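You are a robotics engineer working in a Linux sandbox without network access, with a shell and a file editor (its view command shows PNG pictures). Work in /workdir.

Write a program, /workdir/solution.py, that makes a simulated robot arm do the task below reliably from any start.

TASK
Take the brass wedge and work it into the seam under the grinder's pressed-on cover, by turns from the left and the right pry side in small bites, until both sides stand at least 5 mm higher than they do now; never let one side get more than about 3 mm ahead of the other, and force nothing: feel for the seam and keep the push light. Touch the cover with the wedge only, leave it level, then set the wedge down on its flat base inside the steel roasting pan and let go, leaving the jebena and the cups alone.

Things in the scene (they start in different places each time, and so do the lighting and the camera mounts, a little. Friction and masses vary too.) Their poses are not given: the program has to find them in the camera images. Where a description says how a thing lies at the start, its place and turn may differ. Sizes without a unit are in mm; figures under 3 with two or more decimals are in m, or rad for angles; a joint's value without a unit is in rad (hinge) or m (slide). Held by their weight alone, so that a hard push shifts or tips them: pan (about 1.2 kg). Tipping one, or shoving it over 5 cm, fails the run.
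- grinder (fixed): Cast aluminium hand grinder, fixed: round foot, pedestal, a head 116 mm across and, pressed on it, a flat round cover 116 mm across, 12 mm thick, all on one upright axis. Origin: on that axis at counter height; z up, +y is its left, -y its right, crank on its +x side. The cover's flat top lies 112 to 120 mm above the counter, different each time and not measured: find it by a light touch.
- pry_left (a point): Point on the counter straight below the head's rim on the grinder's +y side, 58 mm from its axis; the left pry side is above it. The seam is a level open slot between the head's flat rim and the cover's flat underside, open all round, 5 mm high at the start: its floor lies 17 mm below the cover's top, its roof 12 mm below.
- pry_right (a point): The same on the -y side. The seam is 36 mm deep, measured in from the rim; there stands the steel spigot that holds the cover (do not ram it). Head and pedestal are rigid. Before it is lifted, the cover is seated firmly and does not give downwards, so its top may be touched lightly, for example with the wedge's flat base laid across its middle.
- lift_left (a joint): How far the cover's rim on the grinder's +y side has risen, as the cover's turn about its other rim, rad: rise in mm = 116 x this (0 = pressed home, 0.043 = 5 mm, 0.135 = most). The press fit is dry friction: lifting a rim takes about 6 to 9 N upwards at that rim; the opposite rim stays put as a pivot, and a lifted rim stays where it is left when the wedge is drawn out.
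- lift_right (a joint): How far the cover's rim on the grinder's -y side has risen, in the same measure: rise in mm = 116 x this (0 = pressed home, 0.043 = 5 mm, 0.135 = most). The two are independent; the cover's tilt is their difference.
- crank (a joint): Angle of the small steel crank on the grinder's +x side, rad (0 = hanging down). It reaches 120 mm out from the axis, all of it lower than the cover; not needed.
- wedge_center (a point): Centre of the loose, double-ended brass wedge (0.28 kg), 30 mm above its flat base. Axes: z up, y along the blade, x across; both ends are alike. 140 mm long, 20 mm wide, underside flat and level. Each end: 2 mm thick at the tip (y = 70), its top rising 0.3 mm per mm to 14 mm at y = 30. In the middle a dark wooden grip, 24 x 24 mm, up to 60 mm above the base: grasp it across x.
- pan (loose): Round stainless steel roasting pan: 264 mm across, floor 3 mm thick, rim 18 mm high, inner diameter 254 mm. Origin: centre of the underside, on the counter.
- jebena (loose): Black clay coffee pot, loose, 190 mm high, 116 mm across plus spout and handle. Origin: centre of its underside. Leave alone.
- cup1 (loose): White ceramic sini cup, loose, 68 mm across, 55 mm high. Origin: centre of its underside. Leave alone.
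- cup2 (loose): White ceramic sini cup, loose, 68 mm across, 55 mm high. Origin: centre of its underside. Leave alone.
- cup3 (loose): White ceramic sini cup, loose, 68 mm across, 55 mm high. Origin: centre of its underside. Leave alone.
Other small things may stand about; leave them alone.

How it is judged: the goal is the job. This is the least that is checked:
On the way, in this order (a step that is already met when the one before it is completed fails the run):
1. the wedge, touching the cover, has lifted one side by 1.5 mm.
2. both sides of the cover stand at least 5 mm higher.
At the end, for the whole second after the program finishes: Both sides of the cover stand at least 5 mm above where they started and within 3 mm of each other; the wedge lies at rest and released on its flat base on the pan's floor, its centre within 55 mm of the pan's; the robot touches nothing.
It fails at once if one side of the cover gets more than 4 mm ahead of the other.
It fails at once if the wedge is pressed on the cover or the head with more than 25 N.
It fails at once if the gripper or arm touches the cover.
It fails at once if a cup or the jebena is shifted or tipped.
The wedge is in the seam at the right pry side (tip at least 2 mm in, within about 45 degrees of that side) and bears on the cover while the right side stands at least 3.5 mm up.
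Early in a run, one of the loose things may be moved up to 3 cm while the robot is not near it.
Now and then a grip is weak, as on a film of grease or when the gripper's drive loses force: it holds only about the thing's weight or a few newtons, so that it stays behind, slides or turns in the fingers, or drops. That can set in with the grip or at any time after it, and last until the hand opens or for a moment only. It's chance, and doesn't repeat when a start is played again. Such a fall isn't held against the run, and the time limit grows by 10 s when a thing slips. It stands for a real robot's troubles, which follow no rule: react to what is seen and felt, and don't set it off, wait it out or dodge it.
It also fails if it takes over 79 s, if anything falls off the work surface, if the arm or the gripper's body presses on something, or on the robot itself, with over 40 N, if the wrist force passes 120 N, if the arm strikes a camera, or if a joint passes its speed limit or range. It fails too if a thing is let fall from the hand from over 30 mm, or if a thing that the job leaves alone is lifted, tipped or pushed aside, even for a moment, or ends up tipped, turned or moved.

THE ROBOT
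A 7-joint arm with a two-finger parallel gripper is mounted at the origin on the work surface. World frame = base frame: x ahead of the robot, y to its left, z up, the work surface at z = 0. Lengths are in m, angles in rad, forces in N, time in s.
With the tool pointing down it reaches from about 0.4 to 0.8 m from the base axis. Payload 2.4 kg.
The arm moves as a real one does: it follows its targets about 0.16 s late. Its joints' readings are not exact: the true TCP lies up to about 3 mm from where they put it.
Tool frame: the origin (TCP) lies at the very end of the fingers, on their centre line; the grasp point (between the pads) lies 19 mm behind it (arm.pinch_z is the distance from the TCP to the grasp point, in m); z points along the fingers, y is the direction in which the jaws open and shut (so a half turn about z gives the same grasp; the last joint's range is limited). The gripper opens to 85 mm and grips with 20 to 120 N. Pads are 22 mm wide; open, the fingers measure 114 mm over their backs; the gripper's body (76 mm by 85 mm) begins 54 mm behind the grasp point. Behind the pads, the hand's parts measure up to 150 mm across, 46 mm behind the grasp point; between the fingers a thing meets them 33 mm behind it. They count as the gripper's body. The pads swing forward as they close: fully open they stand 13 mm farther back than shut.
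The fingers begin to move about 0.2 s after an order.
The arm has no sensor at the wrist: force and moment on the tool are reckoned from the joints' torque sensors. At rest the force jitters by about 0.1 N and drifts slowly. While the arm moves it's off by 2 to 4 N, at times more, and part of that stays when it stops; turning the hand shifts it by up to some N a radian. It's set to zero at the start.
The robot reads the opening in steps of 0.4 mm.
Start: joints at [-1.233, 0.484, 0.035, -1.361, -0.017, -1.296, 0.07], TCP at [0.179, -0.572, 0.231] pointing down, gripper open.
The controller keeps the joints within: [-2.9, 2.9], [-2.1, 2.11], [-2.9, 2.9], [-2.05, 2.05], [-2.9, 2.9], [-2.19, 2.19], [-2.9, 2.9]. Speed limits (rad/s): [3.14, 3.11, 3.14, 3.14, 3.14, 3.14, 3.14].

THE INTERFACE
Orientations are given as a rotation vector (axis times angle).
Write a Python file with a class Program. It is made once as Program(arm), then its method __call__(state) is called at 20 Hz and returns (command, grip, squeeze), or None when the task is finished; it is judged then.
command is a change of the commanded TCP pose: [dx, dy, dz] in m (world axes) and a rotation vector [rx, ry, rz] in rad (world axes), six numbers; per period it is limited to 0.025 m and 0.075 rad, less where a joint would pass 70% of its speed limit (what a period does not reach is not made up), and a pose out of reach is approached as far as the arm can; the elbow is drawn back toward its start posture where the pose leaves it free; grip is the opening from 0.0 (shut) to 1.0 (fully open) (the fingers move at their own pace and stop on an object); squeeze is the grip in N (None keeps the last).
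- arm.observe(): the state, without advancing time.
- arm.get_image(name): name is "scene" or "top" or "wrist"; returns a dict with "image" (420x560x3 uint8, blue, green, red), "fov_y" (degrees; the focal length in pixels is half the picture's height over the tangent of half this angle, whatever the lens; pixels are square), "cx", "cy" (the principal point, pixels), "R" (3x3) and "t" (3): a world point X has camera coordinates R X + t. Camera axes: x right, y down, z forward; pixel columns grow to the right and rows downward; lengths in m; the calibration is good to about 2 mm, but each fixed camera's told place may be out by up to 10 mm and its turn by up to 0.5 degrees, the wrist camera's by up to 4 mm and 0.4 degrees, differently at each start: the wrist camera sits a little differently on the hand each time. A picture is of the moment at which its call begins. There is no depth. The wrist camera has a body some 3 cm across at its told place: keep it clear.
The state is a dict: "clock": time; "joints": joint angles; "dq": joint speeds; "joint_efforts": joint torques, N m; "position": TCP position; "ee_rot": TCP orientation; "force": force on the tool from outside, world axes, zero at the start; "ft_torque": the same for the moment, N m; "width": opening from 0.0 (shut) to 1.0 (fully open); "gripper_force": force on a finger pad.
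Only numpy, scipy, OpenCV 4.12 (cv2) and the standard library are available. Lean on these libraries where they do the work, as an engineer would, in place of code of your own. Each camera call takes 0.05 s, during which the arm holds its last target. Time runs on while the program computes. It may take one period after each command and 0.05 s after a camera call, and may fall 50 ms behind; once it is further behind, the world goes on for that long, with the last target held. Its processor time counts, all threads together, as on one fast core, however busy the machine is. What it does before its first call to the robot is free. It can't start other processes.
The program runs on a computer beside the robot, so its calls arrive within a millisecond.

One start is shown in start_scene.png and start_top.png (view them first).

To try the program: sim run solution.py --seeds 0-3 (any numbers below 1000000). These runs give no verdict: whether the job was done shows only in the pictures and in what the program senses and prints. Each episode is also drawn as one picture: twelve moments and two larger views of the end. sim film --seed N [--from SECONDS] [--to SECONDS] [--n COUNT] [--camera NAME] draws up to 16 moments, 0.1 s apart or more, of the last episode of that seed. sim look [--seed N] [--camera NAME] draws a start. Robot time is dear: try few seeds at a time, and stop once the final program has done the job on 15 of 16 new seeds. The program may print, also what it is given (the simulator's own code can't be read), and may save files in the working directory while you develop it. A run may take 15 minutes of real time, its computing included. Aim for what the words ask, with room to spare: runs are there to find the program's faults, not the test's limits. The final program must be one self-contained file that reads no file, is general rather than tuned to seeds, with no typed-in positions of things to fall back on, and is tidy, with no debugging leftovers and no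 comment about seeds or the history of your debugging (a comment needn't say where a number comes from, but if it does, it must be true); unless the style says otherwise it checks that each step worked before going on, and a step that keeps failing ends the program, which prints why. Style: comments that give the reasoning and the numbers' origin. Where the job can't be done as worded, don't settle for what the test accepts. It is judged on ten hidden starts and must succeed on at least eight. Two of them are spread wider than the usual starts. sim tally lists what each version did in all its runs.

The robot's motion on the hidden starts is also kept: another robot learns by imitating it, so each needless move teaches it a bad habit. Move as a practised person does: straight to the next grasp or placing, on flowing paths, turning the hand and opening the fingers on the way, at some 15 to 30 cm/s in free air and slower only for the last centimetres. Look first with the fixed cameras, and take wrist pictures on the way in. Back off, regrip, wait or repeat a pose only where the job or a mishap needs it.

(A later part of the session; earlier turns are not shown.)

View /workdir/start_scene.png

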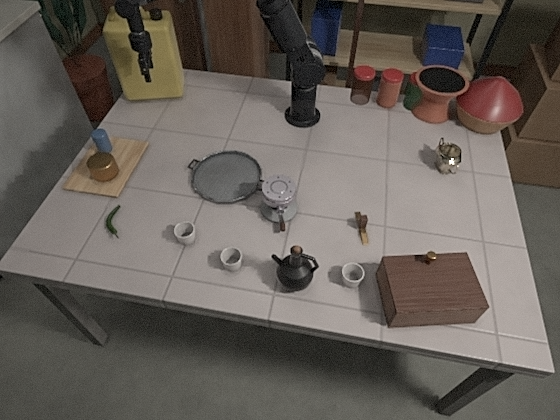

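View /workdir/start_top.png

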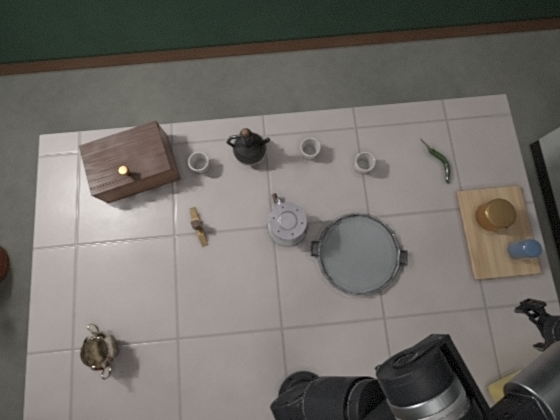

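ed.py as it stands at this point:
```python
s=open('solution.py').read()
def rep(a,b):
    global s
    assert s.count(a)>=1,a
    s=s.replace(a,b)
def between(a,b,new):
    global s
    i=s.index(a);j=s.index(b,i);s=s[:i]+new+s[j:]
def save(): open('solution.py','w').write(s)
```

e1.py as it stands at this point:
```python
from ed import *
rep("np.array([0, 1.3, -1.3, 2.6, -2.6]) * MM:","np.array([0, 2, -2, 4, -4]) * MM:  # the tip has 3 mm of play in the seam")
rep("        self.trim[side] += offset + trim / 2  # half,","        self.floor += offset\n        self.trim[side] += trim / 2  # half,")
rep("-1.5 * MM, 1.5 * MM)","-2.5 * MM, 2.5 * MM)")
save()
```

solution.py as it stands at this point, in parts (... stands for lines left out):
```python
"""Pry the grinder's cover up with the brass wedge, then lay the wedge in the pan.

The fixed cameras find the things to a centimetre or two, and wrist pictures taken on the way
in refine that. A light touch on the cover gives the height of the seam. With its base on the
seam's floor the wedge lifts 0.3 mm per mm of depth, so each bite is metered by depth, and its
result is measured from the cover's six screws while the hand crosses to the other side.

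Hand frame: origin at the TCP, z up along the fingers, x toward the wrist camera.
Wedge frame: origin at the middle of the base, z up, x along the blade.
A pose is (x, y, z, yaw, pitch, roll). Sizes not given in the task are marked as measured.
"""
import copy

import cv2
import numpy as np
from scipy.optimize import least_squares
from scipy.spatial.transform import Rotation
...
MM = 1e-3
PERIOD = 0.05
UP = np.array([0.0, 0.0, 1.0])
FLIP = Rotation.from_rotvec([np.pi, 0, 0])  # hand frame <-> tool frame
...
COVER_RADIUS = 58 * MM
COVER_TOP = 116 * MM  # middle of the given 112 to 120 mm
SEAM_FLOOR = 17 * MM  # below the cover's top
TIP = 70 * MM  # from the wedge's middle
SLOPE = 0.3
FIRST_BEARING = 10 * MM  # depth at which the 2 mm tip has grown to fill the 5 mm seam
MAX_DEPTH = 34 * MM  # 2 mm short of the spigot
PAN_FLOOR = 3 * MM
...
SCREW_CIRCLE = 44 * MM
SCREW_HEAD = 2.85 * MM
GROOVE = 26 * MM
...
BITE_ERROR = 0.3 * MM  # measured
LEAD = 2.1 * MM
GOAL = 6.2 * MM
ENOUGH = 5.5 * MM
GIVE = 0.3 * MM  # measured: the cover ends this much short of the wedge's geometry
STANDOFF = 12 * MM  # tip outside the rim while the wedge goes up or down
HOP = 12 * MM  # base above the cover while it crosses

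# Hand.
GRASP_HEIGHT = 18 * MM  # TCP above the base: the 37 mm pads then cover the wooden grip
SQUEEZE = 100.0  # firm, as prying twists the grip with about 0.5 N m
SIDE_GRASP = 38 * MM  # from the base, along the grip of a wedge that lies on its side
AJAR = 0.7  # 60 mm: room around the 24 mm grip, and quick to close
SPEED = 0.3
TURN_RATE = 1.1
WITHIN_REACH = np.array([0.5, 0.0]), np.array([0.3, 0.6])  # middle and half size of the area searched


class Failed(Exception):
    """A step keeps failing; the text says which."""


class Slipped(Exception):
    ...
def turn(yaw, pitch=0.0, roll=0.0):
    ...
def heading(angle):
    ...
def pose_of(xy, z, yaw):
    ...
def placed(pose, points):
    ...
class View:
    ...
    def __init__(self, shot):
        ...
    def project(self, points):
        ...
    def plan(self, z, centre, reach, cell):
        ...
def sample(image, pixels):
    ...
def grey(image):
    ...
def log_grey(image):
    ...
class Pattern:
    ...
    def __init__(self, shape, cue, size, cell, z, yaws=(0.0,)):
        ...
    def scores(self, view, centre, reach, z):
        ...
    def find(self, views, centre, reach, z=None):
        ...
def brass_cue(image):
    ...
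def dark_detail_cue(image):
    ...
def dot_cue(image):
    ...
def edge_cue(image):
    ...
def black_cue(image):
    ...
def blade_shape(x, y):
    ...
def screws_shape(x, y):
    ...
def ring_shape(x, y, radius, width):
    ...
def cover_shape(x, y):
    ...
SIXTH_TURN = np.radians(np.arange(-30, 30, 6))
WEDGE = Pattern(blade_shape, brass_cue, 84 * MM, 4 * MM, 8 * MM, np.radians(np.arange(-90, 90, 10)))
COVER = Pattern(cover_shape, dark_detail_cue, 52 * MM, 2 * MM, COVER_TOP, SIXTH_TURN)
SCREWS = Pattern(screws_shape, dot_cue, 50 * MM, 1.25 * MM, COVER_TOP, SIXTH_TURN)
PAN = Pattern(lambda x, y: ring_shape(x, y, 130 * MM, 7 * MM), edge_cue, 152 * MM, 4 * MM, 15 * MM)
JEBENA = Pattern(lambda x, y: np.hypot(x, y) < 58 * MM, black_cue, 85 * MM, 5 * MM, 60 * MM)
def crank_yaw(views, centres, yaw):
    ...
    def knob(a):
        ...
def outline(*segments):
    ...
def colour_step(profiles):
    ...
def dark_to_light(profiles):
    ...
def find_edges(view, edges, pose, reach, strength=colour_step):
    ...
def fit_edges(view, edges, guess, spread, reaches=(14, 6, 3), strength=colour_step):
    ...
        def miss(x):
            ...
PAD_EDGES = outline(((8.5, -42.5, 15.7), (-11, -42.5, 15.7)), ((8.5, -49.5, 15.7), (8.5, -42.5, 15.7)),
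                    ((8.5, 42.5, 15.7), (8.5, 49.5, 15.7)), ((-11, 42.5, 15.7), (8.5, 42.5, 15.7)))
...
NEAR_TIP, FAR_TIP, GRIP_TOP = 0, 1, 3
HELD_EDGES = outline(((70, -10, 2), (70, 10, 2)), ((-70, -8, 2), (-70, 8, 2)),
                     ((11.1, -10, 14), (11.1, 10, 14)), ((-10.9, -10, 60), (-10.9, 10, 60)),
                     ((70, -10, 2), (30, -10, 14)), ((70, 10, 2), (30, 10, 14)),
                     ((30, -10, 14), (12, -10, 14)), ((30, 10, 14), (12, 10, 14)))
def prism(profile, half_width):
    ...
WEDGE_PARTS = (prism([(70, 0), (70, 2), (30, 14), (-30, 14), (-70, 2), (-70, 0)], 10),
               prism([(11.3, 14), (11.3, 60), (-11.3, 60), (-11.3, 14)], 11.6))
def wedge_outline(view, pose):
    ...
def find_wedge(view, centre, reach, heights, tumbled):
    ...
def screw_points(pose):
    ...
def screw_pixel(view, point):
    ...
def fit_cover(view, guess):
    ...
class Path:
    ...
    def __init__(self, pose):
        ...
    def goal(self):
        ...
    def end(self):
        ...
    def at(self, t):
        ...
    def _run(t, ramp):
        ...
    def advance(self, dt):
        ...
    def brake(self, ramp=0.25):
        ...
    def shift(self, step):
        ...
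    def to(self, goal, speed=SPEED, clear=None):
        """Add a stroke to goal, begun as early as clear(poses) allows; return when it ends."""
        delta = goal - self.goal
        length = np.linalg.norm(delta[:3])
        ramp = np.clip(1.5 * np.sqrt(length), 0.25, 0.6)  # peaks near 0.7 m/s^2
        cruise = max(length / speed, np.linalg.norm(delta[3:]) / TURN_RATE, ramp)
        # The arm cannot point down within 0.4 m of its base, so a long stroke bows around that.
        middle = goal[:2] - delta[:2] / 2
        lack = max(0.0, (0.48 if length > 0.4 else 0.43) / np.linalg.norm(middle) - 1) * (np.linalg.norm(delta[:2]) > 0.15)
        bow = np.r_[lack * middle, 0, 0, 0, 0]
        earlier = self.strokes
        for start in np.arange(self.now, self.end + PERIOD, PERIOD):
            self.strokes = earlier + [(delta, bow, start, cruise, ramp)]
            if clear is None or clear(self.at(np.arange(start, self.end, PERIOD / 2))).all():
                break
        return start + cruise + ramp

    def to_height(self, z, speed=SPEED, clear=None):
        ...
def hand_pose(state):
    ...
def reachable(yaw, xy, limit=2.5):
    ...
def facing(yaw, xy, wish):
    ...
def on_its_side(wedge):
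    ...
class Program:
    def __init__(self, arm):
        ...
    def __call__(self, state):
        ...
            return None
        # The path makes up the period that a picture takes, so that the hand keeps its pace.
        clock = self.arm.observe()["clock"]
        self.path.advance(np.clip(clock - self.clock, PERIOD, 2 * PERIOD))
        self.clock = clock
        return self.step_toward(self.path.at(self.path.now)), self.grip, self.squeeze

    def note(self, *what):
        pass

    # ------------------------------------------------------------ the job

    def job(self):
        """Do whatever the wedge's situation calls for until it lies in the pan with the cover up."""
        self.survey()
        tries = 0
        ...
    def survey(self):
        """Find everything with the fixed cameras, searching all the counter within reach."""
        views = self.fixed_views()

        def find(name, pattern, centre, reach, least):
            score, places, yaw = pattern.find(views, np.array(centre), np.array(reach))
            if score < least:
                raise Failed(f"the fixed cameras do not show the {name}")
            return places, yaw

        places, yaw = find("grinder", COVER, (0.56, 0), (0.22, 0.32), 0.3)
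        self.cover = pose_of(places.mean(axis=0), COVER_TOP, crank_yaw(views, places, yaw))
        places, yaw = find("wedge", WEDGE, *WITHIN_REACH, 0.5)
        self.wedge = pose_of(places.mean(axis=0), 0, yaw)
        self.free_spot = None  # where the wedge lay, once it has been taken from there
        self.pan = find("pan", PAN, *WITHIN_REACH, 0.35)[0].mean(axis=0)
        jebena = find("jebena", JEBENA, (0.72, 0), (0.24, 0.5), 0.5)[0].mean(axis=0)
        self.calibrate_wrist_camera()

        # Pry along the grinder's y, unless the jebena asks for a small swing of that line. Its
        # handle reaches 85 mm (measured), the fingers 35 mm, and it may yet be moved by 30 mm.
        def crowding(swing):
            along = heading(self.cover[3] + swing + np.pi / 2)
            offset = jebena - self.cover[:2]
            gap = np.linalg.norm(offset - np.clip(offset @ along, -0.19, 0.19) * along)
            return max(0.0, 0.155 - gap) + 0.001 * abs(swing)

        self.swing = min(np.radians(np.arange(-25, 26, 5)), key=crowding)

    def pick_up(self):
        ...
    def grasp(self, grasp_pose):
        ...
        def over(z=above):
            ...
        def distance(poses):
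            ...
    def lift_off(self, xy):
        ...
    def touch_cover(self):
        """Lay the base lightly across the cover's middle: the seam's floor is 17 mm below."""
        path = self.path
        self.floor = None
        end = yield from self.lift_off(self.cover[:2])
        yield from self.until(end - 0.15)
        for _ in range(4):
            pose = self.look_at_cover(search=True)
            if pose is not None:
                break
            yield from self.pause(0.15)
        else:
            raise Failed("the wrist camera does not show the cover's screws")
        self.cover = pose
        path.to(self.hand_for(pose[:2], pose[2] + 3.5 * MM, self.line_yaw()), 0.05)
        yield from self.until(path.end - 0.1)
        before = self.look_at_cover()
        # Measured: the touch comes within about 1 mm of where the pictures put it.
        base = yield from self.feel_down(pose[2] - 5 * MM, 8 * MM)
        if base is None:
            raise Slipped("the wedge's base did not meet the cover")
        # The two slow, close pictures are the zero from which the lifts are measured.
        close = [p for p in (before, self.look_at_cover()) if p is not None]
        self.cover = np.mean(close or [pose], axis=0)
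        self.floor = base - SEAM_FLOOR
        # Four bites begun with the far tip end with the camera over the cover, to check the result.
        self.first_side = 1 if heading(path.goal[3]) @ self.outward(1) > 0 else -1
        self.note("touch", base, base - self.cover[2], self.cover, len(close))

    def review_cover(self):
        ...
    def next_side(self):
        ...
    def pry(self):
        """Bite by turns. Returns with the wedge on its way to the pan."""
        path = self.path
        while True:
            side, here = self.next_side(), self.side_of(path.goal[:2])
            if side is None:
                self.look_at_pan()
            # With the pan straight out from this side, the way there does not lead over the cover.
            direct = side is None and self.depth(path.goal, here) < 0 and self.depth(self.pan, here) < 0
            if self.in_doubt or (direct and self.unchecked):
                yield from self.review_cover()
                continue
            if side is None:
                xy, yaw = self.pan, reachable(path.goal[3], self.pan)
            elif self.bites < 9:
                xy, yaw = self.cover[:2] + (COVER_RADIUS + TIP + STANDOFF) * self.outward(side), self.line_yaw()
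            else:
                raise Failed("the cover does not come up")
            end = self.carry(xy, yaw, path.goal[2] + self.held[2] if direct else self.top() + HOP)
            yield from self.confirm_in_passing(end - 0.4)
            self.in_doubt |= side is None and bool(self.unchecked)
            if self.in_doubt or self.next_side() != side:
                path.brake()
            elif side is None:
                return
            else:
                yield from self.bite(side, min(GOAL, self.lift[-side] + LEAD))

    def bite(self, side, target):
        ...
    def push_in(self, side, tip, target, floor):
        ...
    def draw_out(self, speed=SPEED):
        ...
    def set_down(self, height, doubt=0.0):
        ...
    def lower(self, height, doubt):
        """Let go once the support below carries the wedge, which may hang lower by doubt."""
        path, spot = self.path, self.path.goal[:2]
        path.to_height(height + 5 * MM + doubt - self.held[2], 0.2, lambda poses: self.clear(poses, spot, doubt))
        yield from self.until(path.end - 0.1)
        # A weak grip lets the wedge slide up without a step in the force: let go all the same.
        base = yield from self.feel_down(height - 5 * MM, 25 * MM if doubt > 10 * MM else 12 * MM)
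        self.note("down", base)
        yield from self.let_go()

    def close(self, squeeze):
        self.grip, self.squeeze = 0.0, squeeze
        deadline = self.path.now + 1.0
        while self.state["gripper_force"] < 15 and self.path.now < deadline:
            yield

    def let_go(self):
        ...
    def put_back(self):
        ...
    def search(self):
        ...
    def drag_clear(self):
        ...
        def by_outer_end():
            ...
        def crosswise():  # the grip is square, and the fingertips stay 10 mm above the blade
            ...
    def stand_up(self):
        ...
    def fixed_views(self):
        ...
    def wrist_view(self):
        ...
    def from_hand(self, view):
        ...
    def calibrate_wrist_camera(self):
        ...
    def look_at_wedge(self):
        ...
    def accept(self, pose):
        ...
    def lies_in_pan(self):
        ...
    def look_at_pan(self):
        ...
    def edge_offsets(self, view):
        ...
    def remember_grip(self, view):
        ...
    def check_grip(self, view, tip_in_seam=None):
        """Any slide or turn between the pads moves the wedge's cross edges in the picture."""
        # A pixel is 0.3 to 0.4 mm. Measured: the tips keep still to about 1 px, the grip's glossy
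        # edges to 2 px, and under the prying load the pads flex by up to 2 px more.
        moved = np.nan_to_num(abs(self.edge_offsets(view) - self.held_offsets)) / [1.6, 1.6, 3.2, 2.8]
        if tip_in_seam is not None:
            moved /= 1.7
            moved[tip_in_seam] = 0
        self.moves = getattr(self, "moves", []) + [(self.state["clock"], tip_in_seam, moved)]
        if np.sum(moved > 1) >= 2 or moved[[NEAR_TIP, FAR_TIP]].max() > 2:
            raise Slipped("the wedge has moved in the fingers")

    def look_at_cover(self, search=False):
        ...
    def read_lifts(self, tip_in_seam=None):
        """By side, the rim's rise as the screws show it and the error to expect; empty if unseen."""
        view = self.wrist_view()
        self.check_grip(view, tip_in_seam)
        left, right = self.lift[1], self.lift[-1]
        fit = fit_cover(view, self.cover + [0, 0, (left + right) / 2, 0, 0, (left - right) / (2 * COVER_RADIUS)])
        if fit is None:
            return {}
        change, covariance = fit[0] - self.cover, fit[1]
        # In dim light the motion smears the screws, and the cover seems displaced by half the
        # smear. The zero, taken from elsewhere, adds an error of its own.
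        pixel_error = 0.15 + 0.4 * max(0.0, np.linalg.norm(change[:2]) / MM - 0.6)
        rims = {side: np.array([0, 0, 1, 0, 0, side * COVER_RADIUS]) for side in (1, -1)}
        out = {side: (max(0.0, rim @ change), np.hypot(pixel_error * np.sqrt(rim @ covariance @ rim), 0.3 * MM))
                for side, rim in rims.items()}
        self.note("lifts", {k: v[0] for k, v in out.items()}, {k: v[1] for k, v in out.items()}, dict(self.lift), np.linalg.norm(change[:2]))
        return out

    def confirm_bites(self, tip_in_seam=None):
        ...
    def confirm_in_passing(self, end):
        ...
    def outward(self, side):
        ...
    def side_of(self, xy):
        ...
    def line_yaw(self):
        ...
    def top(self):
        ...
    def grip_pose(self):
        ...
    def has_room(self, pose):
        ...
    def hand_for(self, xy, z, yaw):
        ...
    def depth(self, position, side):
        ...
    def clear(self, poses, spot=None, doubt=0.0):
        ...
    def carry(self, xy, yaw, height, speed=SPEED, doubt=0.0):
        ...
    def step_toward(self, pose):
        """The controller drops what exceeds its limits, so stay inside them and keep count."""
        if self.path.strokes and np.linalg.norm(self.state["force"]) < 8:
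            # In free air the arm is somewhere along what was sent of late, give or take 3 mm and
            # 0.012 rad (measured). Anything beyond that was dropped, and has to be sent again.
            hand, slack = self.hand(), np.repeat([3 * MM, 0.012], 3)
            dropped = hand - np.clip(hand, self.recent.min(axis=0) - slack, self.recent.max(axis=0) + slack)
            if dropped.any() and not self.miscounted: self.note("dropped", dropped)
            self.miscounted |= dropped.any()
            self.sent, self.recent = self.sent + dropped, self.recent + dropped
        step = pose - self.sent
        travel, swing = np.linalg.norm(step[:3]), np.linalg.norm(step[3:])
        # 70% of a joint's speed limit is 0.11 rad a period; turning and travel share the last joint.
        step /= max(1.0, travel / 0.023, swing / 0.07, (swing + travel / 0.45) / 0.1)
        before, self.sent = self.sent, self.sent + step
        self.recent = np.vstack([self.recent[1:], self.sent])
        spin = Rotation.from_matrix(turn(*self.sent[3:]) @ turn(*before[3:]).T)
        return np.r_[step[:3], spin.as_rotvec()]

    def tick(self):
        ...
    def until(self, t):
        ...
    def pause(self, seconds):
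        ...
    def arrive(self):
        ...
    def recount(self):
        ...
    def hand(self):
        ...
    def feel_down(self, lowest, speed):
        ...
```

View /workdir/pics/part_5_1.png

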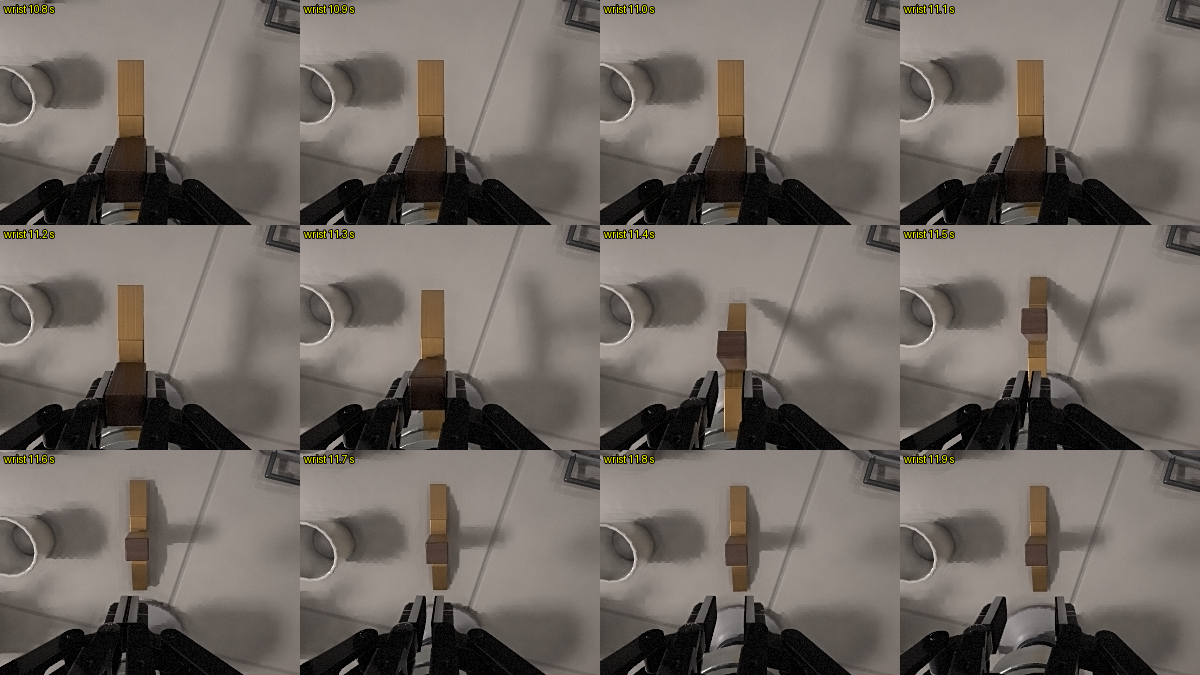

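```bash
cd /workdir && python3 - <<'P'
import pickle,numpy as np
np.set_printoptions(suppress=True,precision=1,linewidth=200)
D=pickle.load(open('runs/r2.pkl','rb'));L=D['log'];I=D['info']
F=np.array([np.linalg.norm(l['force']) for l in L]);k=F.argmax()
for l in L[k-14:k+14]: print(round(l['clock'],2),l['tag'],l['position']*1e3,l['cmd'][:3]*1e3,round(l['gripper_force'],1),round(l['width']*85,1),l['force'])
P
sim film --seed 2 --from 19.6 --to 31.5 --n 16 --camera wrist
```

```text
21.09 grasp [545.2 115.9  10.2] [545.2 116.3   6. ] 19.3 59.7 [-5.3  1.7 37.6]
21.14 grasp [545.3 115.9  10.2] [545.2 116.3   6. ] 17.7 59.7 [-8.1  1.2 35.2]
21.19 grasp [545.4 115.9  10.2] [545.2 116.3   6. ] 18.5 59.7 [-9.1  0.8 36.7]
21.24 grasp [545.4 116.   10.1] [545.2 116.3   6. ] 19.2 59.7 [-9.7  0.8 38.2]
21.29 grasp [545.4 115.9  10.1] [545.2 116.3   6. ] 19.3 59.7 [-9.9  0.7 38.3]
21.34 grasp [545.4 115.9  10.1] [545.2 116.3   6. ] 19.3 59.7 [-10.1   0.6  38.4]
21.39 grasp [545.4 116.   10.1] [545.2 116.3   6. ] 19.4 59.7 [-10.3   0.6  38.5]
21.44 grasp [545.4 116.   10.1] [545.2 116.3   6. ] 19.4 59.7 [-10.2   0.6  38.3]
21.49 grasp [545.4 115.9  10.1] [545.2 116.3   6. ] 19.4 59.7 [-10.2   0.6  38.4]
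21.54 grasp [545.4 115.9  10.1] [545.2 116.3   6. ] 19.4 59.7 [-10.1   0.8  38.5]
21.59 grasp [545.4 115.9  10.1] [545.2 116.3   6. ] 19.4 59.7 [-10.3   0.6  38.6]
21.64 lower [545.4 115.9  10.1] [545.2 116.3   6.1] 19.4 59.7 [-10.2   0.6  38.5]
21.69 lower [545.4 115.9  10.1] [545.2 116.3   6.7] 19.4 59.7 [-10.3   0.7  38.4]
21.74 lower [545.4 115.9  10.1] [545.2 116.3   8.3] 19.3 59.7 [-10.4   0.6  38.3]
21.79 lower [545.9 118.   10.7] [545.2 116.3  11.1] 30.4 53.7 [-13.9  10.8  60.1]
21.84 lower [547.1 120.6  11.8] [545.2 116.3  15.5] 29.7 46.6 [-12.1  11.4  58.3]
21.89 lower [548.4 121.9  13.2] [545.2 116.3  21.4] 34.0 39.4 [-8.2  6.3 53.6]
21.94 lower [550.1 120.2  14.7] [545.2 116.3  29.1] 20.7 31.9 [ 1.7  2.1 26.5]
21.99 lower [549.4 117.6  15.5] [545.2 116.3  38.3] 26.7 24.3 [ 3.8 -3.7 -4.4]
22.04 lower [546.2 116.   17. ] [545.2 116.3  48.9] 92.9 20.7 [ 0.9 -2.  -5.9]
22.09 lower [543.9 115.1  20.9] [545.2 116.2  60.6] 92.8 20.7 [ 2.5 -2.  -5.8]
22.14 lower [542.4 114.8  27.5] [545.1 115.6  73.1] 92.4 20.7 [ 1.6 -0.3 -4.9]
22.19 lower [542.  115.1  36.6] [544.9 113.9  85.8] 93.5 20.7 [-0.2  1.7 -3.8]
22.24 lower [541.8 115.4  47.2] [544.5 110.8  98.3] 93.4 20.7 [ 0.3  1.  -3.6]
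22.29 lower [541.9 115.4  58.8] [543.9 106.1 110.1] 93.3 20.7 [-0.   1.2 -3.1]
22.34 lower [542.  115.   71.1] [543.1  99.6 120.7] 93.3 20.7 [ 0.1  0.8 -3.4]
22.39 lower [542.1 113.7  83.5] [542.1  91.2 129.9] 93.3 20.7 [ 0.6  0.3 -3.1]
22.44 lower [541.9 111.   95.7] [540.9  81.  137.5] 93.3 20.7 [-0.7 -0.3 -3.4]
picture: /workdir/pics/part_6_2.png
```

View /workdir/pics/part_6_2.png

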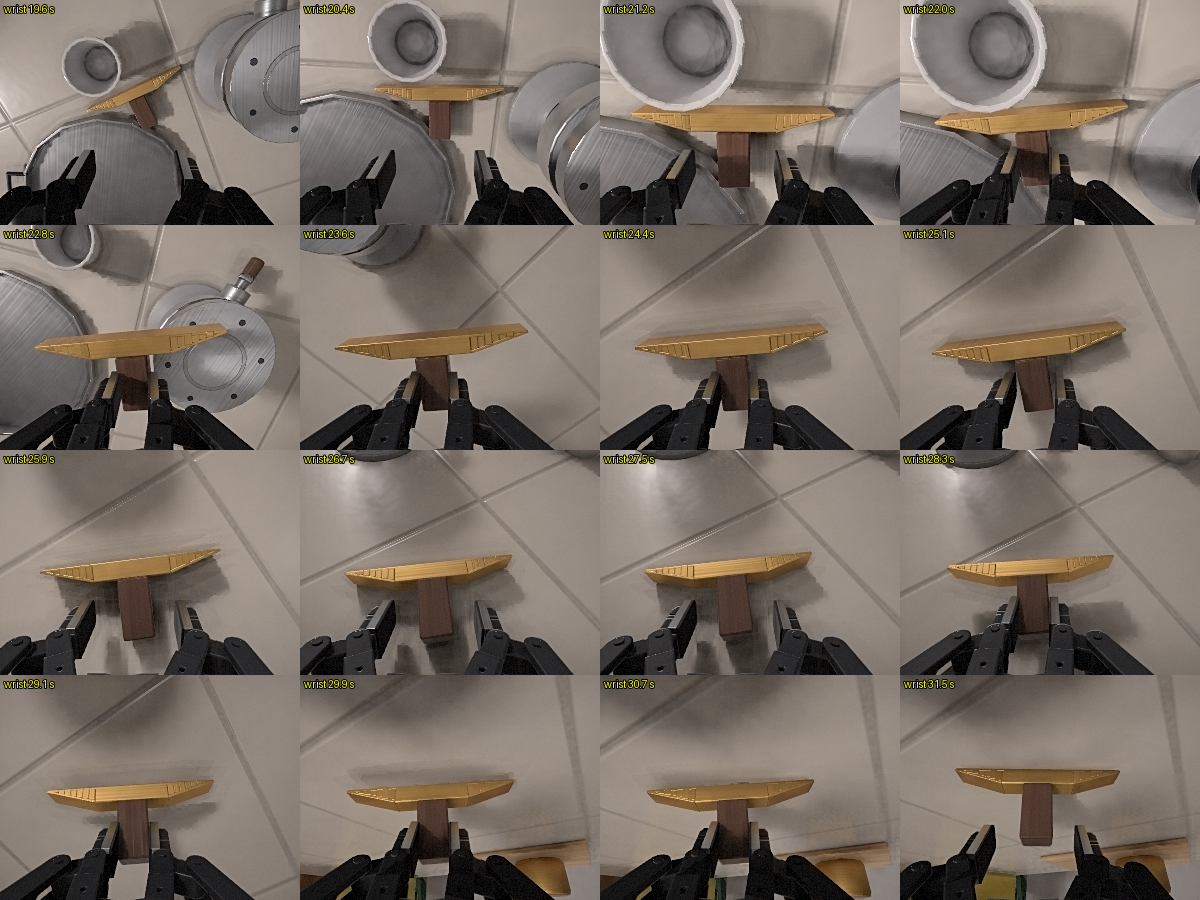

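```bash
cd /workdir && cat > e1.py <<'P'
from ed import *
rep('''        while self.state["gripper_force"] < 15 and self.path.now < deadline:
''','''        while (self.state["gripper_force"] < 15 or self.state["width"] > 0.35) and self.path.now < deadline:
''')
rep("yield from self.bite(side, min(GOAL, self.lift[-side] + LEAD))","yield from self.bite(side, np.clip(GOAL, self.lift[-side], self.lift[-side] + LEAD))")
save()
P
python3 e1.py; cp solution.py sol_notes.py
cat > tidy.py <<'P'
import re
from ed import *
import ed
rep('''    def note(self, *what):
        pass

''','')
rep('''            if dropped.any() and not self.miscounted: self.note("dropped", dropped)
''','')
rep('''        self.moves = getattr(self, "moves", []) + [(self.state["clock"], tip_in_seam, moved)]
''','')
ed.s=re.sub(r'\n *self\.note\(.*','',ed.s)
rep('''        out = {side: (max(0.0, rim @ change), np.hypot(pixel_error * np.sqrt(rim @ covariance @ rim), 0.3 * MM))
                for side, rim in rims.items()}
        return out
''','''        return {side: (max(0.0, rim @ change), np.hypot(pixel_error * np.sqrt(rim @ covariance @ rim), 0.3 * MM))
                for side, rim in rims.items()}
''')
rep("        base = yield from self.feel_down(height - 5 * MM,","        yield from self.feel_down(height - 5 * MM,")
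rep('''seam's floor the wedge lifts 0.3 mm per mm of depth, so each bite is metered by depth, and its
result is measured from the cover's six screws while the hand crosses to the other side.
''','''seam's floor the wedge lifts 0.3 mm per mm of depth, so each bite is metered by depth. Its result
is measured from the cover's six screws whenever the wrist camera comes over them anyway. A wedge
that slips is put down, or looked for, and grasped anew.
''')
rep('''WITHIN_REACH = np.array([0.5, 0.0]), np.array([0.3, 0.6])  # middle and half size of the area searched
''','''
# The areas of the counter that are searched, as middle and half size.
WITHIN_REACH = np.array([0.5, 0.0]), np.array([0.3, 0.6])
WELL_WITHIN_REACH = np.array([0.56, 0.0]), np.array([0.22, 0.32])  # the hand needs to get to both sides
AHEAD = np.array([0.72, 0.0]), np.array([0.24, 0.5])  # what is only avoided may stand out of reach
''')
rep('''"""Find everything with the fixed cameras, searching all the counter within reach."""''','''"""Find everything with the fixed cameras."""''')
rep("pattern.find(views, np.array(centre), np.array(reach))","pattern.find(views, centre, reach)")
rep("COVER, (0.56, 0), (0.22, 0.32), 0.3)","COVER, *WELL_WITHIN_REACH, 0.3)")
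rep("JEBENA, (0.72, 0), (0.24, 0.5), 0.5)","JEBENA, *AHEAD, 0.5)")
rep('''        lack = max(0.0, (0.48 if length > 0.4 else 0.43) / np.linalg.norm(middle) - 1) * (np.linalg.norm(delta[:2]) > 0.15)
        bow = np.r_[lack * middle, 0, 0, 0, 0]
''','''        lack = max(0.0, (0.48 if length > 0.4 else 0.43) / np.linalg.norm(middle) - 1)
        bow = np.r_[lack * middle, 0, 0, 0, 0] * (np.linalg.norm(delta[:2]) > 0.15)
''')
rep("SPEED = 0.3\nTURN_RATE = 1.1\n","SPEED = 0.3  # m/s in free air\nTURN_RATE = 1.1  # rad/s, inside the controller's 1.5\n")
rep("        # Four bites begun with the far tip end with the camera over the cover, to check the result.","        # Begin with the tip far from the camera: the fourth bite then has the camera over the cover.")
save()
P
python3 tidy.py; awk 'length>118{print FILENAME":"FNR": "length}' solution.py; python3 -m pyflakes solution.py 2>&1 | head; grep -n "note\|seed\|debug" solution.py
python3 - <<'P'
import ast,re
src=open('/workdir/solution.py').read();t=ast.parse(src)
names=[n.name for n in ast.walk(t) if isinstance(n,(ast.FunctionDef,ast.ClassDef))]+[x.id for n in t.body if isinstance(n,ast.Assign) for tt in n.targets for x in ast.walk(tt) if isinstance(x,ast.Name)]
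print([n for n in names if len(re.findall(r'\b'+n+r'\b',src))<2]); print(len(src.splitlines()))
P
```

```text
581:        """Grasp the standing wedge by its grip and note just how it sits between the pads."""
['Program', '__call__']
1171
```

```bash
cd /workdir && sed -n 1,65p solution.py; sed -n 480,900p solution.py
```

```bash
cd /workdir && sim run solution.py --seeds 100-103
```

```text
"""Pry the grinder's cover up with the brass wedge, then lay the wedge in the pan.

The fixed cameras find the things to a centimetre or two, and wrist pictures taken on the way
in refine that. A light touch on the cover gives the height of the seam. With its base on the
seam's floor the wedge lifts 0.3 mm per mm of depth, so each bite is metered by depth. Its result
is measured from the cover's six screws whenever the wrist camera comes over them anyway. A wedge
that slips is put down, or looked for, and grasped anew.

Hand frame: origin at the TCP, z up along the fingers, x toward the wrist camera.
Wedge frame: origin at the middle of the base, z up, x along the blade.
A pose is (x, y, z, yaw, pitch, roll). Sizes not given in the task are marked as measured.
"""
import copy

import cv2
import numpy as np
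from scipy.optimize import least_squares
from scipy.spatial.transform import Rotation

cv2.setNumThreads(1)  # all threads count as one core's time, so more of them gain nothing

MM = 1e-3
PERIOD = 0.05
UP = np.array([0.0, 0.0, 1.0])
FLIP = Rotation.from_rotvec([np.pi, 0, 0])  # hand frame <-> tool frame

# Grinder, wedge and pan, from the task.
COVER_RADIUS = 58 * MM
COVER_TOP = 116 * MM  # middle of the given 112 to 120 mm
SEAM_FLOOR = 17 * MM  # below the cover's top
TIP = 70 * MM  # from the wedge's middle
SLOPE = 0.3
FIRST_BEARING = 10 * MM  # depth at which the 2 mm tip has grown to fill the 5 mm seam
MAX_DEPTH = 34 * MM  # 2 mm short of the spigot
PAN_FLOOR = 3 * MM
# Measured in the pictures: six dark screws, one toward the crank, around a groove (radii).
SCREW_CIRCLE = 44 * MM
SCREW_HEAD = 2.85 * MM
GROOVE = 26 * MM

# Bites. Lead and goal keep three times a bite's error from the task's 3 mm and 5 mm.
BITE_ERROR = 0.3 * MM  # measured
LEAD = 2.1 * MM
GOAL = 6.2 * MM
ENOUGH = 5.5 * MM
GIVE = 0.3 * MM  # measured: the cover ends this much short of the wedge's geometry
STANDOFF = 12 * MM  # tip outside the rim while the wedge goes up or down
HOP = 12 * MM  # base above the cover while it crosses

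# Hand.
GRASP_HEIGHT = 18 * MM  # TCP above the base: the 37 mm pads then cover the wooden grip
SQUEEZE = 100.0  # firm, as prying twists the grip with about 0.5 N m
SIDE_GRASP = 38 * MM  # from the base, along the grip of a wedge that lies on its side
AJAR = 0.7  # 60 mm: room around the 24 mm grip, and quick to close
SPEED = 0.3  # m/s in free air
TURN_RATE = 1.1  # rad/s, inside the controller's 1.5

# The areas of the counter that are searched, as middle and half size.
WITHIN_REACH = np.array([0.5, 0.0]), np.array([0.3, 0.6])
WELL_WITHIN_REACH = np.array([0.56, 0.0]), np.array([0.22, 0.32])  # the hand needs to get to both sides
AHEAD = np.array([0.72, 0.0]), np.array([0.24, 0.5])  # what is only avoided may stand out of reach


class Failed(Exception):
    """A step keeps failing; the text says which."""
class Program:
    def __init__(self, arm):
        self.arm = arm
        self.steps = None
        self.grip, self.squeeze = 1.0, SQUEEZE
        self.tumbled = False  # whether the wedge lies otherwise than flat on the counter or in the pan
        self.held = None  # the wedge's pose in the hand frame while it is carried
        self.firm = False  # whether that pose can be trusted
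        self.floor = None  # height of the seam's floor once the cover has been touched
        self.lift = {1: 0.0, -1: 0.0}  # by side: +1 is the grinder's left
        self.give = {1: GIVE, -1: GIVE}
        self.trim = {1: 0.0, -1: 0.0}  # how much higher the floor has been felt on each side
        self.unchecked = set()  # the sides whose last bite has not been measured yet
        self.in_doubt = False  # whether something seen or felt belies the lifts
        self.first_side = 1
        self.bites = 0
        self.miscounted = False  # whether the controller has dropped part of a step

    def __call__(self, state):
        self.state = state
        if self.steps is None:
            self.sent = hand_pose(state)
            self.recent = np.tile(self.sent, (8, 1))  # the last 0.4 s of it
            self.path = Path(self.sent.copy())
            self.clock = state["clock"]
            self.steps = self.job()
        try:
            next(self.steps)
        except StopIteration:
            return None
        except Failed as why:
            print("Stopped:", why)
            return None
        # The path makes up the period that a picture takes, so that the hand keeps its pace.
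        clock = self.arm.observe()["clock"]
        self.path.advance(np.clip(clock - self.clock, PERIOD, 2 * PERIOD))
        self.clock = clock
        return self.step_toward(self.path.at(self.path.now)), self.grip, self.squeeze

    # ------------------------------------------------------------ the job

    def job(self):
        """Do whatever the wedge's situation calls for until it lies in the pan with the cover up."""
        self.survey()
        tries = 0
        while True:
            try:
                if self.held is not None:
                    yield from self.put_back()
                elif self.wedge is None:
                    yield from self.search()
                elif self.next_side() is None and not self.unchecked and self.lies_in_pan():
                    print("Done: the cover is up by %.1f mm on the left and %.1f mm on the right."
                          % (self.lift[1] / MM, self.lift[-1] / MM))
                    return
                elif (tries := tries + 1) > 8:
                    raise Failed("the wedge cannot be taken and held firmly")
                elif not self.has_room(self.grip_pose()):
                    yield from self.drag_clear()
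                elif on_its_side(self.wedge):
                    yield from self.stand_up()
                else:
                    yield from self.pick_up()
                    yield from self.touch_cover() if self.bites == 0 else self.review_cover()
                    yield from self.pry()
                    yield from self.set_down(PAN_FLOOR)
            except Slipped as why:
                print(f"At {self.state['clock']:.1f} s: {why}.")
                self.firm = False
                self.path.brake()

    def survey(self):
        """Find everything with the fixed cameras."""
        views = self.fixed_views()

        def find(name, pattern, centre, reach, least):
            score, places, yaw = pattern.find(views, centre, reach)
            if score < least:
                raise Failed(f"the fixed cameras do not show the {name}")
            return places, yaw

        places, yaw = find("grinder", COVER, *WELL_WITHIN_REACH, 0.3)
        self.cover = pose_of(places.mean(axis=0), COVER_TOP, crank_yaw(views, places, yaw))
        places, yaw = find("wedge", WEDGE, *WITHIN_REACH, 0.5)
        self.wedge = pose_of(places.mean(axis=0), 0, yaw)
        self.free_spot = None  # where the wedge lay, once it has been taken from there
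        self.pan = find("pan", PAN, *WITHIN_REACH, 0.35)[0].mean(axis=0)
        jebena = find("jebena", JEBENA, *AHEAD, 0.5)[0].mean(axis=0)
        self.calibrate_wrist_camera()

        # Pry along the grinder's y, unless the jebena asks for a small swing of that line. Its
        # handle reaches 85 mm (measured), the fingers 35 mm, and it may yet be moved by 30 mm.
        def crowding(swing):
            along = heading(self.cover[3] + swing + np.pi / 2)
            offset = jebena - self.cover[:2]
            gap = np.linalg.norm(offset - np.clip(offset @ along, -0.19, 0.19) * along)
            return max(0.0, 0.155 - gap) + 0.001 * abs(swing)

        self.swing = min(np.radians(np.arange(-25, 26, 5)), key=crowding)

    def pick_up(self):
        """Grasp the standing wedge by its grip and note just how it sits between the pads."""
        yield from self.grasp(self.grip_pose)
        self.held = pose_of((0, 0), -GRASP_HEIGHT, 0)
        view = self.wrist_view()
        pose, share = fit_edges(self.from_hand(view), HELD_EDGES, self.held, [4 * MM, 2 * MM, 3 * MM, 0.03, 0.01, 0])
        if self.tumbled or share < 0.6 or abs(pose[4]) > 0.03:
            raise Slipped("the wedge does not sit squarely in the fingers")
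        self.held, self.firm = pose, True
        self.remember_grip(view)

    def grasp(self, grasp_pose):
        """Fly to grasp_pose(), which follows the wrist pictures taken on the way in, and close."""
        path, lying = self.path, on_its_side(self.wedge)
        above = max(self.wedge[2] + 0.09, self.top() + 0.03 if self.tumbled else 0)
        if not self.tumbled and np.all(abs(grasp_pose() - path.goal) < [0.012, 0.012, 0.04, 0.2, 0.1, 0.1]):
            above = path.goal[2]  # the open fingers are around the grip already

        def over(z=above):
            return np.r_[grasp_pose()[:2], z, grasp_pose()[3:]]

        def distance(poses):
            return np.linalg.norm(poses[..., :2] - grasp_pose()[:2], axis=-1)

        # Travel high and come in on a 45 degree slope, which stays above the grinder and the jebena.
        self.grip = AJAR
        high = max(path.goal[2], above, self.top() + 0.03 if distance(path.goal) > 0.03 else 0)
        path.to_height(high)
        path.to(over(high), clear=lambda poses: poses[:, 2] > high - 0.02)
        path.to(over(), 0.15, lambda poses: poses[:, 2] > np.minimum(above + distance(poses), high) - 0.01)
        while distance(path.at(path.now)) > 0.04 or path.end > path.now + 1.2:
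            yield
        if path.end > path.now + 0.7 and self.look_at_wedge():
            path.to(over())
        # Look again from close by: until then the wedge may still be moved.
        yield from self.until(path.end - 0.4)
        if not self.look_at_wedge():
            self.wedge = None
            raise Slipped("the wedge is not where it was seen")
        target = grasp_pose()
        if on_its_side(self.wedge) != lying or not self.has_room(target):
            raise Slipped("from close by, the wedge calls for another grasp")
        path.to(over())
        path.to(target, 0.15, lambda poses: (poses[:, 2] > above - 0.02)
                | ((distance(poses) < 4 * MM) & (abs(poses[:, 3] - target[3]) < 0.1)))
        yield from self.arrive()

        # Closing hard presses the wedge down with some 15 N (measured): too much for a lifted cover.
        yield from self.close(30.0 if self.wedge[2] > 0.05 else SQUEEZE)
        if self.free_spot is None:
            self.free_spot = self.wedge[:2]
        self.wedge = None
        yield from self.pause(0.1)

    def lift_off(self, xy):
        """Set out for xy above the cover and see that the wedge comes along; return the path's end."""
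        start = self.state["position"][2]
        end = self.carry(xy, self.line_yaw(), self.top() + HOP)
        while self.state["position"][2] < start + 3 * MM and self.path.now < end:
            yield from self.tick()
        self.check_grip(self.wrist_view())
        return end

    def touch_cover(self):
        """Lay the base lightly across the cover's middle: the seam's floor is 17 mm below."""
        path = self.path
        self.floor = None
        end = yield from self.lift_off(self.cover[:2])
        yield from self.until(end - 0.15)
        for _ in range(4):
            pose = self.look_at_cover(search=True)
            if pose is not None:
                break
            yield from self.pause(0.15)
        else:
            raise Failed("the wrist camera does not show the cover's screws")
        self.cover = pose
        path.to(self.hand_for(pose[:2], pose[2] + 3.5 * MM, self.line_yaw()), 0.05)
        yield from self.until(path.end - 0.1)
        before = self.look_at_cover()
        # Measured: the touch comes within about 1 mm of where the pictures put it.
        base = yield from self.feel_down(pose[2] - 5 * MM, 8 * MM)
        if base is None:
            raise Slipped("the wedge's base did not meet the cover")
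        # The two slow, close pictures are the zero from which the lifts are measured.
        close = [p for p in (before, self.look_at_cover()) if p is not None]
        self.cover = np.mean(close or [pose], axis=0)
        self.floor = base - SEAM_FLOOR
        # Begin with the tip far from the camera: the fourth bite then has the camera over the cover.
        self.first_side = 1 if heading(path.goal[3]) @ self.outward(1) > 0 else -1

    def review_cover(self):
        """Stop over the cover and measure how it stands; once lifted it must not be pressed on."""
        end = yield from self.lift_off(self.cover[:2] - 50 * MM * heading(self.line_yaw()))
        yield from self.until(end)
        for _ in range(4):
            yield from self.pause(0.15)
            reading = self.read_lifts()
            if reading:
                self.lift = {side: seen for side, (seen, _) in reading.items()}
                self.unchecked, self.in_doubt = set(), False
                return
        raise Failed("the wrist camera does not show the cover's screws")

    def next_side(self):
        """The lower side, or None when both stand high enough."""
        side = min((self.first_side, -self.first_side), key=self.lift.get)
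        return side if self.lift[side] < ENOUGH else None

    def pry(self):
        """Bite by turns. Returns with the wedge on its way to the pan."""
        path = self.path
        while True:
            side, here = self.next_side(), self.side_of(path.goal[:2])
            if side is None:
                self.look_at_pan()
            # With the pan straight out from this side, the way there does not lead over the cover.
            direct = side is None and self.depth(path.goal, here) < 0 and self.depth(self.pan, here) < 0
            if self.in_doubt or (direct and self.unchecked):
                yield from self.review_cover()
                continue
            if side is None:
                xy, yaw = self.pan, reachable(path.goal[3], self.pan)
            elif self.bites < 9:
                xy, yaw = self.cover[:2] + (COVER_RADIUS + TIP + STANDOFF) * self.outward(side), self.line_yaw()
            else:
                raise Failed("the cover does not come up")
            end = self.carry(xy, yaw, path.goal[2] + self.held[2] if direct else self.top() + HOP)
            yield from self.confirm_in_passing(end - 0.4)
            self.in_doubt |= side is None and bool(self.unchecked)
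            if self.in_doubt or self.next_side() != side:
                path.brake()
            elif side is None:
                return
            else:
                yield from self.bite(side, np.clip(GOAL, self.lift[-side], self.lift[-side] + LEAD))

    def bite(self, side, target):
        """Feel for the seam on this side, lift the rim to target and start drawing the wedge out."""
        path = self.path
        tip = FAR_TIP if heading(path.goal[3]) @ self.outward(side) > 0 else NEAR_TIP
        self.bites += 1
        for offset in np.array([0, 2, -2, 4, -4]) * MM:  # the tip has 3 mm of play in the seam
            # The 2 mm tip goes in a little below the middle of the seam.
            floor = self.floor + self.trim[side] + offset - self.held[2]
            path.to_height(floor + min(1.3 * MM + self.lift[side] / 2, 2.5 * MM), clear=self.clear)
            yield from self.until(path.end - 0.1)
            yield from self.recount()
            self.check_grip(self.wrist_view())
            trim = yield from self.push_in(side, tip, target, floor)
            self.draw_out()
            if trim is not None:
                break
            yield from self.until(path.end)
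        else:
            raise Failed("the wedge's tip does not find the seam")
        self.floor += offset
        self.trim[side] += trim / 2  # half, as the force estimate's wander is in it too
        if tip == NEAR_TIP:
            # The camera is over the cover now, and all but still as the hand turns back.
            yield from self.tick()
            self.confirm_bites(tip)

    def push_in(self, side, tip, target, floor):
        """Slide in to the depth for target; return the floor's felt offset, or None at the rim."""
        path, inward = self.path, -np.r_[self.outward(side), 0]
        goal = min(FIRST_BEARING + (target + self.give[side]) / SLOPE, MAX_DEPTH)
        bearing = FIRST_BEARING + self.lift[side] / SLOPE
        entry, trim, looked, unloaded = path.goal[2], 0.0, path.now, []
        while True:
            depth = self.depth(self.state["position"], side)
            # The force estimate depends on the motion, so zero it on the same motion just outside.
            if depth < -2 * MM or len(unloaded) < 3:
                unloaded.append(self.state["force"])
            force = self.state["force"] - np.median(unloaded[-6:], axis=0)
            # Measured: prying takes up to 8 N of push, and the arm then trails by up to 5 mm.
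            at_rim = depth < 3 * MM
            blocked = -force @ inward > (5 if at_rim else 15) or self.depth(path.goal, side) > depth + 9 * MM
            if blocked and at_rim:
                return None
            if blocked or depth > goal - 0.5 * MM:  # the lagging arm goes on by that much
                path.shift((depth - self.depth(path.goal, side)) * inward)
                self.lift[side] = max(self.lift[side], SLOPE * (depth + 0.5 * MM - FIRST_BEARING) - self.give[side])
                self.unchecked.add(side)
                # A rim that is being lifted makes itself felt; if not, do not trust the depth.
                self.in_doubt |= bool(blocked or np.hypot(force @ inward, min(force[2], 0)) < 2)
                return trim
            # A picture costs a period, so take none over the last 2.5 mm.
            if bearing - 2 * MM < depth < goal - 2.5 * MM and path.now > looked + 0.25:
                self.check_grip(self.wrist_view(), tip)
                looked = path.now
            # The base rides 0.6 mm over the floor, and the cover's load flexes it down onto it. The
            # hand never leans on the floor and takes at most 4 N of the load, so the base stays there.
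            trim = np.clip(trim + 0.025 * MM * (force[2] - np.clip(force[2], -4, 1)), -2.5 * MM, 2.5 * MM)
            z = np.interp(depth, [0, bearing - 5 * MM], [entry, floor + 0.6 * MM]) + trim
            speed = np.clip(2.5 * (goal - depth), 3 * MM, 16 * MM)
            path.shift(speed * PERIOD * inward + (z - path.goal[2]) * UP)
            yield from self.tick()

    def draw_out(self, speed=SPEED):
        """Back straight out of the seam, rising a little so as not to drag on its floor."""
        side = self.side_of(self.path.goal[:2])
        back = self.depth(self.path.goal, side) + STANDOFF
        self.path.to(self.path.goal + np.r_[back * self.outward(side), 0.7 * MM, 0, 0, 0], speed)

    def set_down(self, height, doubt=0.0):
        """Lower the wedge, let go and rise to where the wrist camera sees all of it."""
        path = self.path
        yield from self.lower(height, doubt)
        path.to_height(height + 0.11)
        path.to(pose_of(path.goal[:2], height + 0.11, path.goal[3]), clear=lambda poses: poses[:, 2] > height + 0.08)
        yield from self.until(path.end)

    def lower(self, height, doubt):
        """Let go once the support below carries the wedge, which may hang lower by doubt."""
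        path, spot = self.path, self.path.goal[:2]
        path.to_height(height + 5 * MM + doubt - self.held[2], 0.2, lambda poses: self.clear(poses, spot, doubt))
        yield from self.until(path.end - 0.1)
        # A weak grip lets the wedge slide up without a step in the force: let go all the same.
        yield from self.feel_down(height - 5 * MM, 25 * MM if doubt > 10 * MM else 12 * MM)
        yield from self.let_go()

    def close(self, squeeze):
        self.grip, self.squeeze = 0.0, squeeze
        deadline = self.path.now + 1.0
        while (self.state["gripper_force"] < 15 or self.state["width"] > 0.35) and self.path.now < deadline:
            yield

    def let_go(self):
        self.held, self.firm, self.grip = None, False, AJAR
        deadline = self.path.now + 1.0
        while self.state["width"] < 0.5 and self.path.now < deadline:
            yield

    # ------------------------------------------------------------ mishaps

    def put_back(self):
        """Stand a wedge that is not held firmly on a flat support, where it can be grasped anew."""
        path = self.path
        doubt = 30 * MM  # it can slide about this far down before it leaves the pads
        here, base = path.goal[:2], path.goal[2] + self.held[2]
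        gap = np.linalg.norm(here - self.cover[:2]) - COVER_RADIUS
        if 0 < gap < TIP + STANDOFF and 70 * MM < base < self.top() - 5 * MM:
            self.draw_out(0.05)
        else:
            yield from self.until(path.end + 0.2)  # if it has stayed behind, the fingers now shut
        # Two places are known to be free, one on each side: the pan, and where the wedge first lay.
        self.look_at_pan()
        if self.next_side() is None or np.linalg.norm(self.pan - here) < np.linalg.norm(self.free_spot - here):
            spot, height = self.pan, PAN_FLOOR
        else:
            spot, height = self.free_spot, 0.0
        if np.linalg.norm(spot - here) > 30 * MM:
            # Gently and no higher than need be, as the grip may hold little more than the weight.
            beside = gap > 50 * MM and self.side_of(spot) == self.side_of(here)
            self.carry(spot, reachable(path.goal[3], spot), max(base, 0.1) if beside else
                       self.top() + HOP + doubt, 0.15, 0.0 if beside else doubt)
        doubt = np.clip(path.goal[2] + self.held[2] - height - 5 * MM, 0, doubt)
        # While there is prying left to do, the open fingers stay around the grip.
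        yield from self.set_down(height, doubt) if self.next_side() is None else self.lower(height, doubt)

    def search(self):
        """Find the wedge that the hand has let go of or lost: below it, from higher up, anywhere."""
        path = self.path
        yield from self.let_go()
        yield from self.until(path.end)
        for attempt in range(3):
            centre, reach = path.goal[:2], 0.15
            if attempt == 1:
                path.to(pose_of(centre, 0.26, path.goal[3]))
                yield from self.until(path.end + 0.1)
            elif attempt == 2:
                centre, reach = WEDGE.find(self.fixed_views(), *WITHIN_REACH)[1].mean(axis=0), 0.1
                path.to(pose_of(centre, 0.26, reachable(path.goal[3], centre)))
                yield from self.until(path.end + 0.1)
            near_grinder = np.linalg.norm(centre - self.cover[:2]) < 0.25 and path.goal[2] > 0.11
            heights = [0.0, self.top() - 8 * MM] if near_grinder else [0.0]
            if self.accept(find_wedge(self.wrist_view(), centre, reach, heights, tumbled=True)):
                return
        raise Failed("the wedge cannot be found again")

    def drag_clear(self):
        """Draw a wedge that lies close by the grinder away from it, by whichever hold has room."""
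        path = self.path

        def by_outer_end():
            end = max(placed(self.wedge, np.array([[50, 0, 4], [-50, 0, 4]]) * MM),
                      key=lambda p: np.linalg.norm(p[:2] - self.cover[:2]))
            return pose_of(end[:2], max(end[2] - 10 * MM, 4 * MM), facing(self.wedge[3], end, path.goal[3]))

        def crosswise():  # the grip is square, and the fingertips stay 10 mm above the blade
            x, y, z, yaw, _, _ = self.grip_pose()
            return pose_of((x, y), z + 6 * MM, facing(yaw + np.pi / 2, (x, y), path.goal[3]))

        holds = [by_outer_end] if on_its_side(self.wedge) else [crosswise, by_outer_end]
        holds = [hold for hold in holds if self.has_room(hold())]
        if not holds:
            raise Failed("the wedge lies where the hand cannot get at it without touching the cover")
        yield from self.grasp(holds[0])
        away = path.goal[:2] - self.cover[:2]
        yield from self.until(path.to(path.goal + np.r_[50 * MM * away / np.linalg.norm(away), 3 * MM, 0, 0, 0], 0.1))
        yield from self.let_go()
        yield from self.until(path.to_height(0.16))

    def stand_up(self):
        """Turn the wedge that lies on its side back onto its base.

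        The hand grasps it leaning one way and lets go leaning the other. The arm can only lean
        that far across its own heading, so the wedge is first laid that way in the open.
        """
        path = self.path
        yield from self.grasp(self.grip_pose)
        # Leaning, the camera swings low 0.2 m toward the grinder; cups stand farther out than this.
        away = self.free_spot - self.cover[:2]
        spot = self.cover[:2] + away * max(1.0, 0.29 / np.linalg.norm(away))
        spot *= np.clip(np.linalg.norm(spot), 0.5, 0.58) / np.linalg.norm(spot)
        yaw = np.arctan2(spot[1], spot[0]) - self.side_of(spot) * np.pi / 2
        self.held = pose_of((0, 0), -6 * MM, 0)
        self.carry(spot, yaw, self.top() + HOP + 20 * MM, doubt=20 * MM)
        yield from self.lower(0.0, 8 * MM)
```

```text
seed 100: ran (34.45 s)
  peaks (forces smoothed over 0.04 s; joint_speed as a share of its limit): {'wrist_N': 14.67, 'joint_speed': 0.44}
  printed:
    Done: the cover is up by 6.3 mm on the left and 6.5 mm on the right.
seed 101: ran (35.3 s, 0.05 s of it while the program computed)
  peaks (forces smoothed over 0.04 s; joint_speed as a share of its limit): {'wrist_N': 12.35, 'joint_speed': 0.23}
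  printed:
    Done: the cover is up by 6.2 mm on the left and 6.1 mm on the right.
seed 102: ran (32.5 s, 0.05 s of it while the program computed)
  peaks (forces smoothed over 0.04 s; joint_speed as a share of its limit): {'wrist_N': 16.0, 'joint_speed': 0.43}
  printed:
    Done: the cover is up by 6.3 mm on the left and 6.2 mm on the right.
seed 103: ran (68.93 s, 0.07 s of it while the program computed)
  peaks (forces smoothed over 0.04 s; joint_speed as a share of its limit): {'wrist_N': 9.62, 'joint_speed': 0.21}
  printed:
    Stopped: the cover does not come up
seed 100 drawn, picture: /workdir/pics/film_78_100.png
seed 101 drawn, picture: /workdir/pics/film_78_101.png
seed 102 drawn, picture: /workdir/pics/film_78_102.png
seed 103 drawn, picture: /workdir/pics/film_78_103.png
4 run
```

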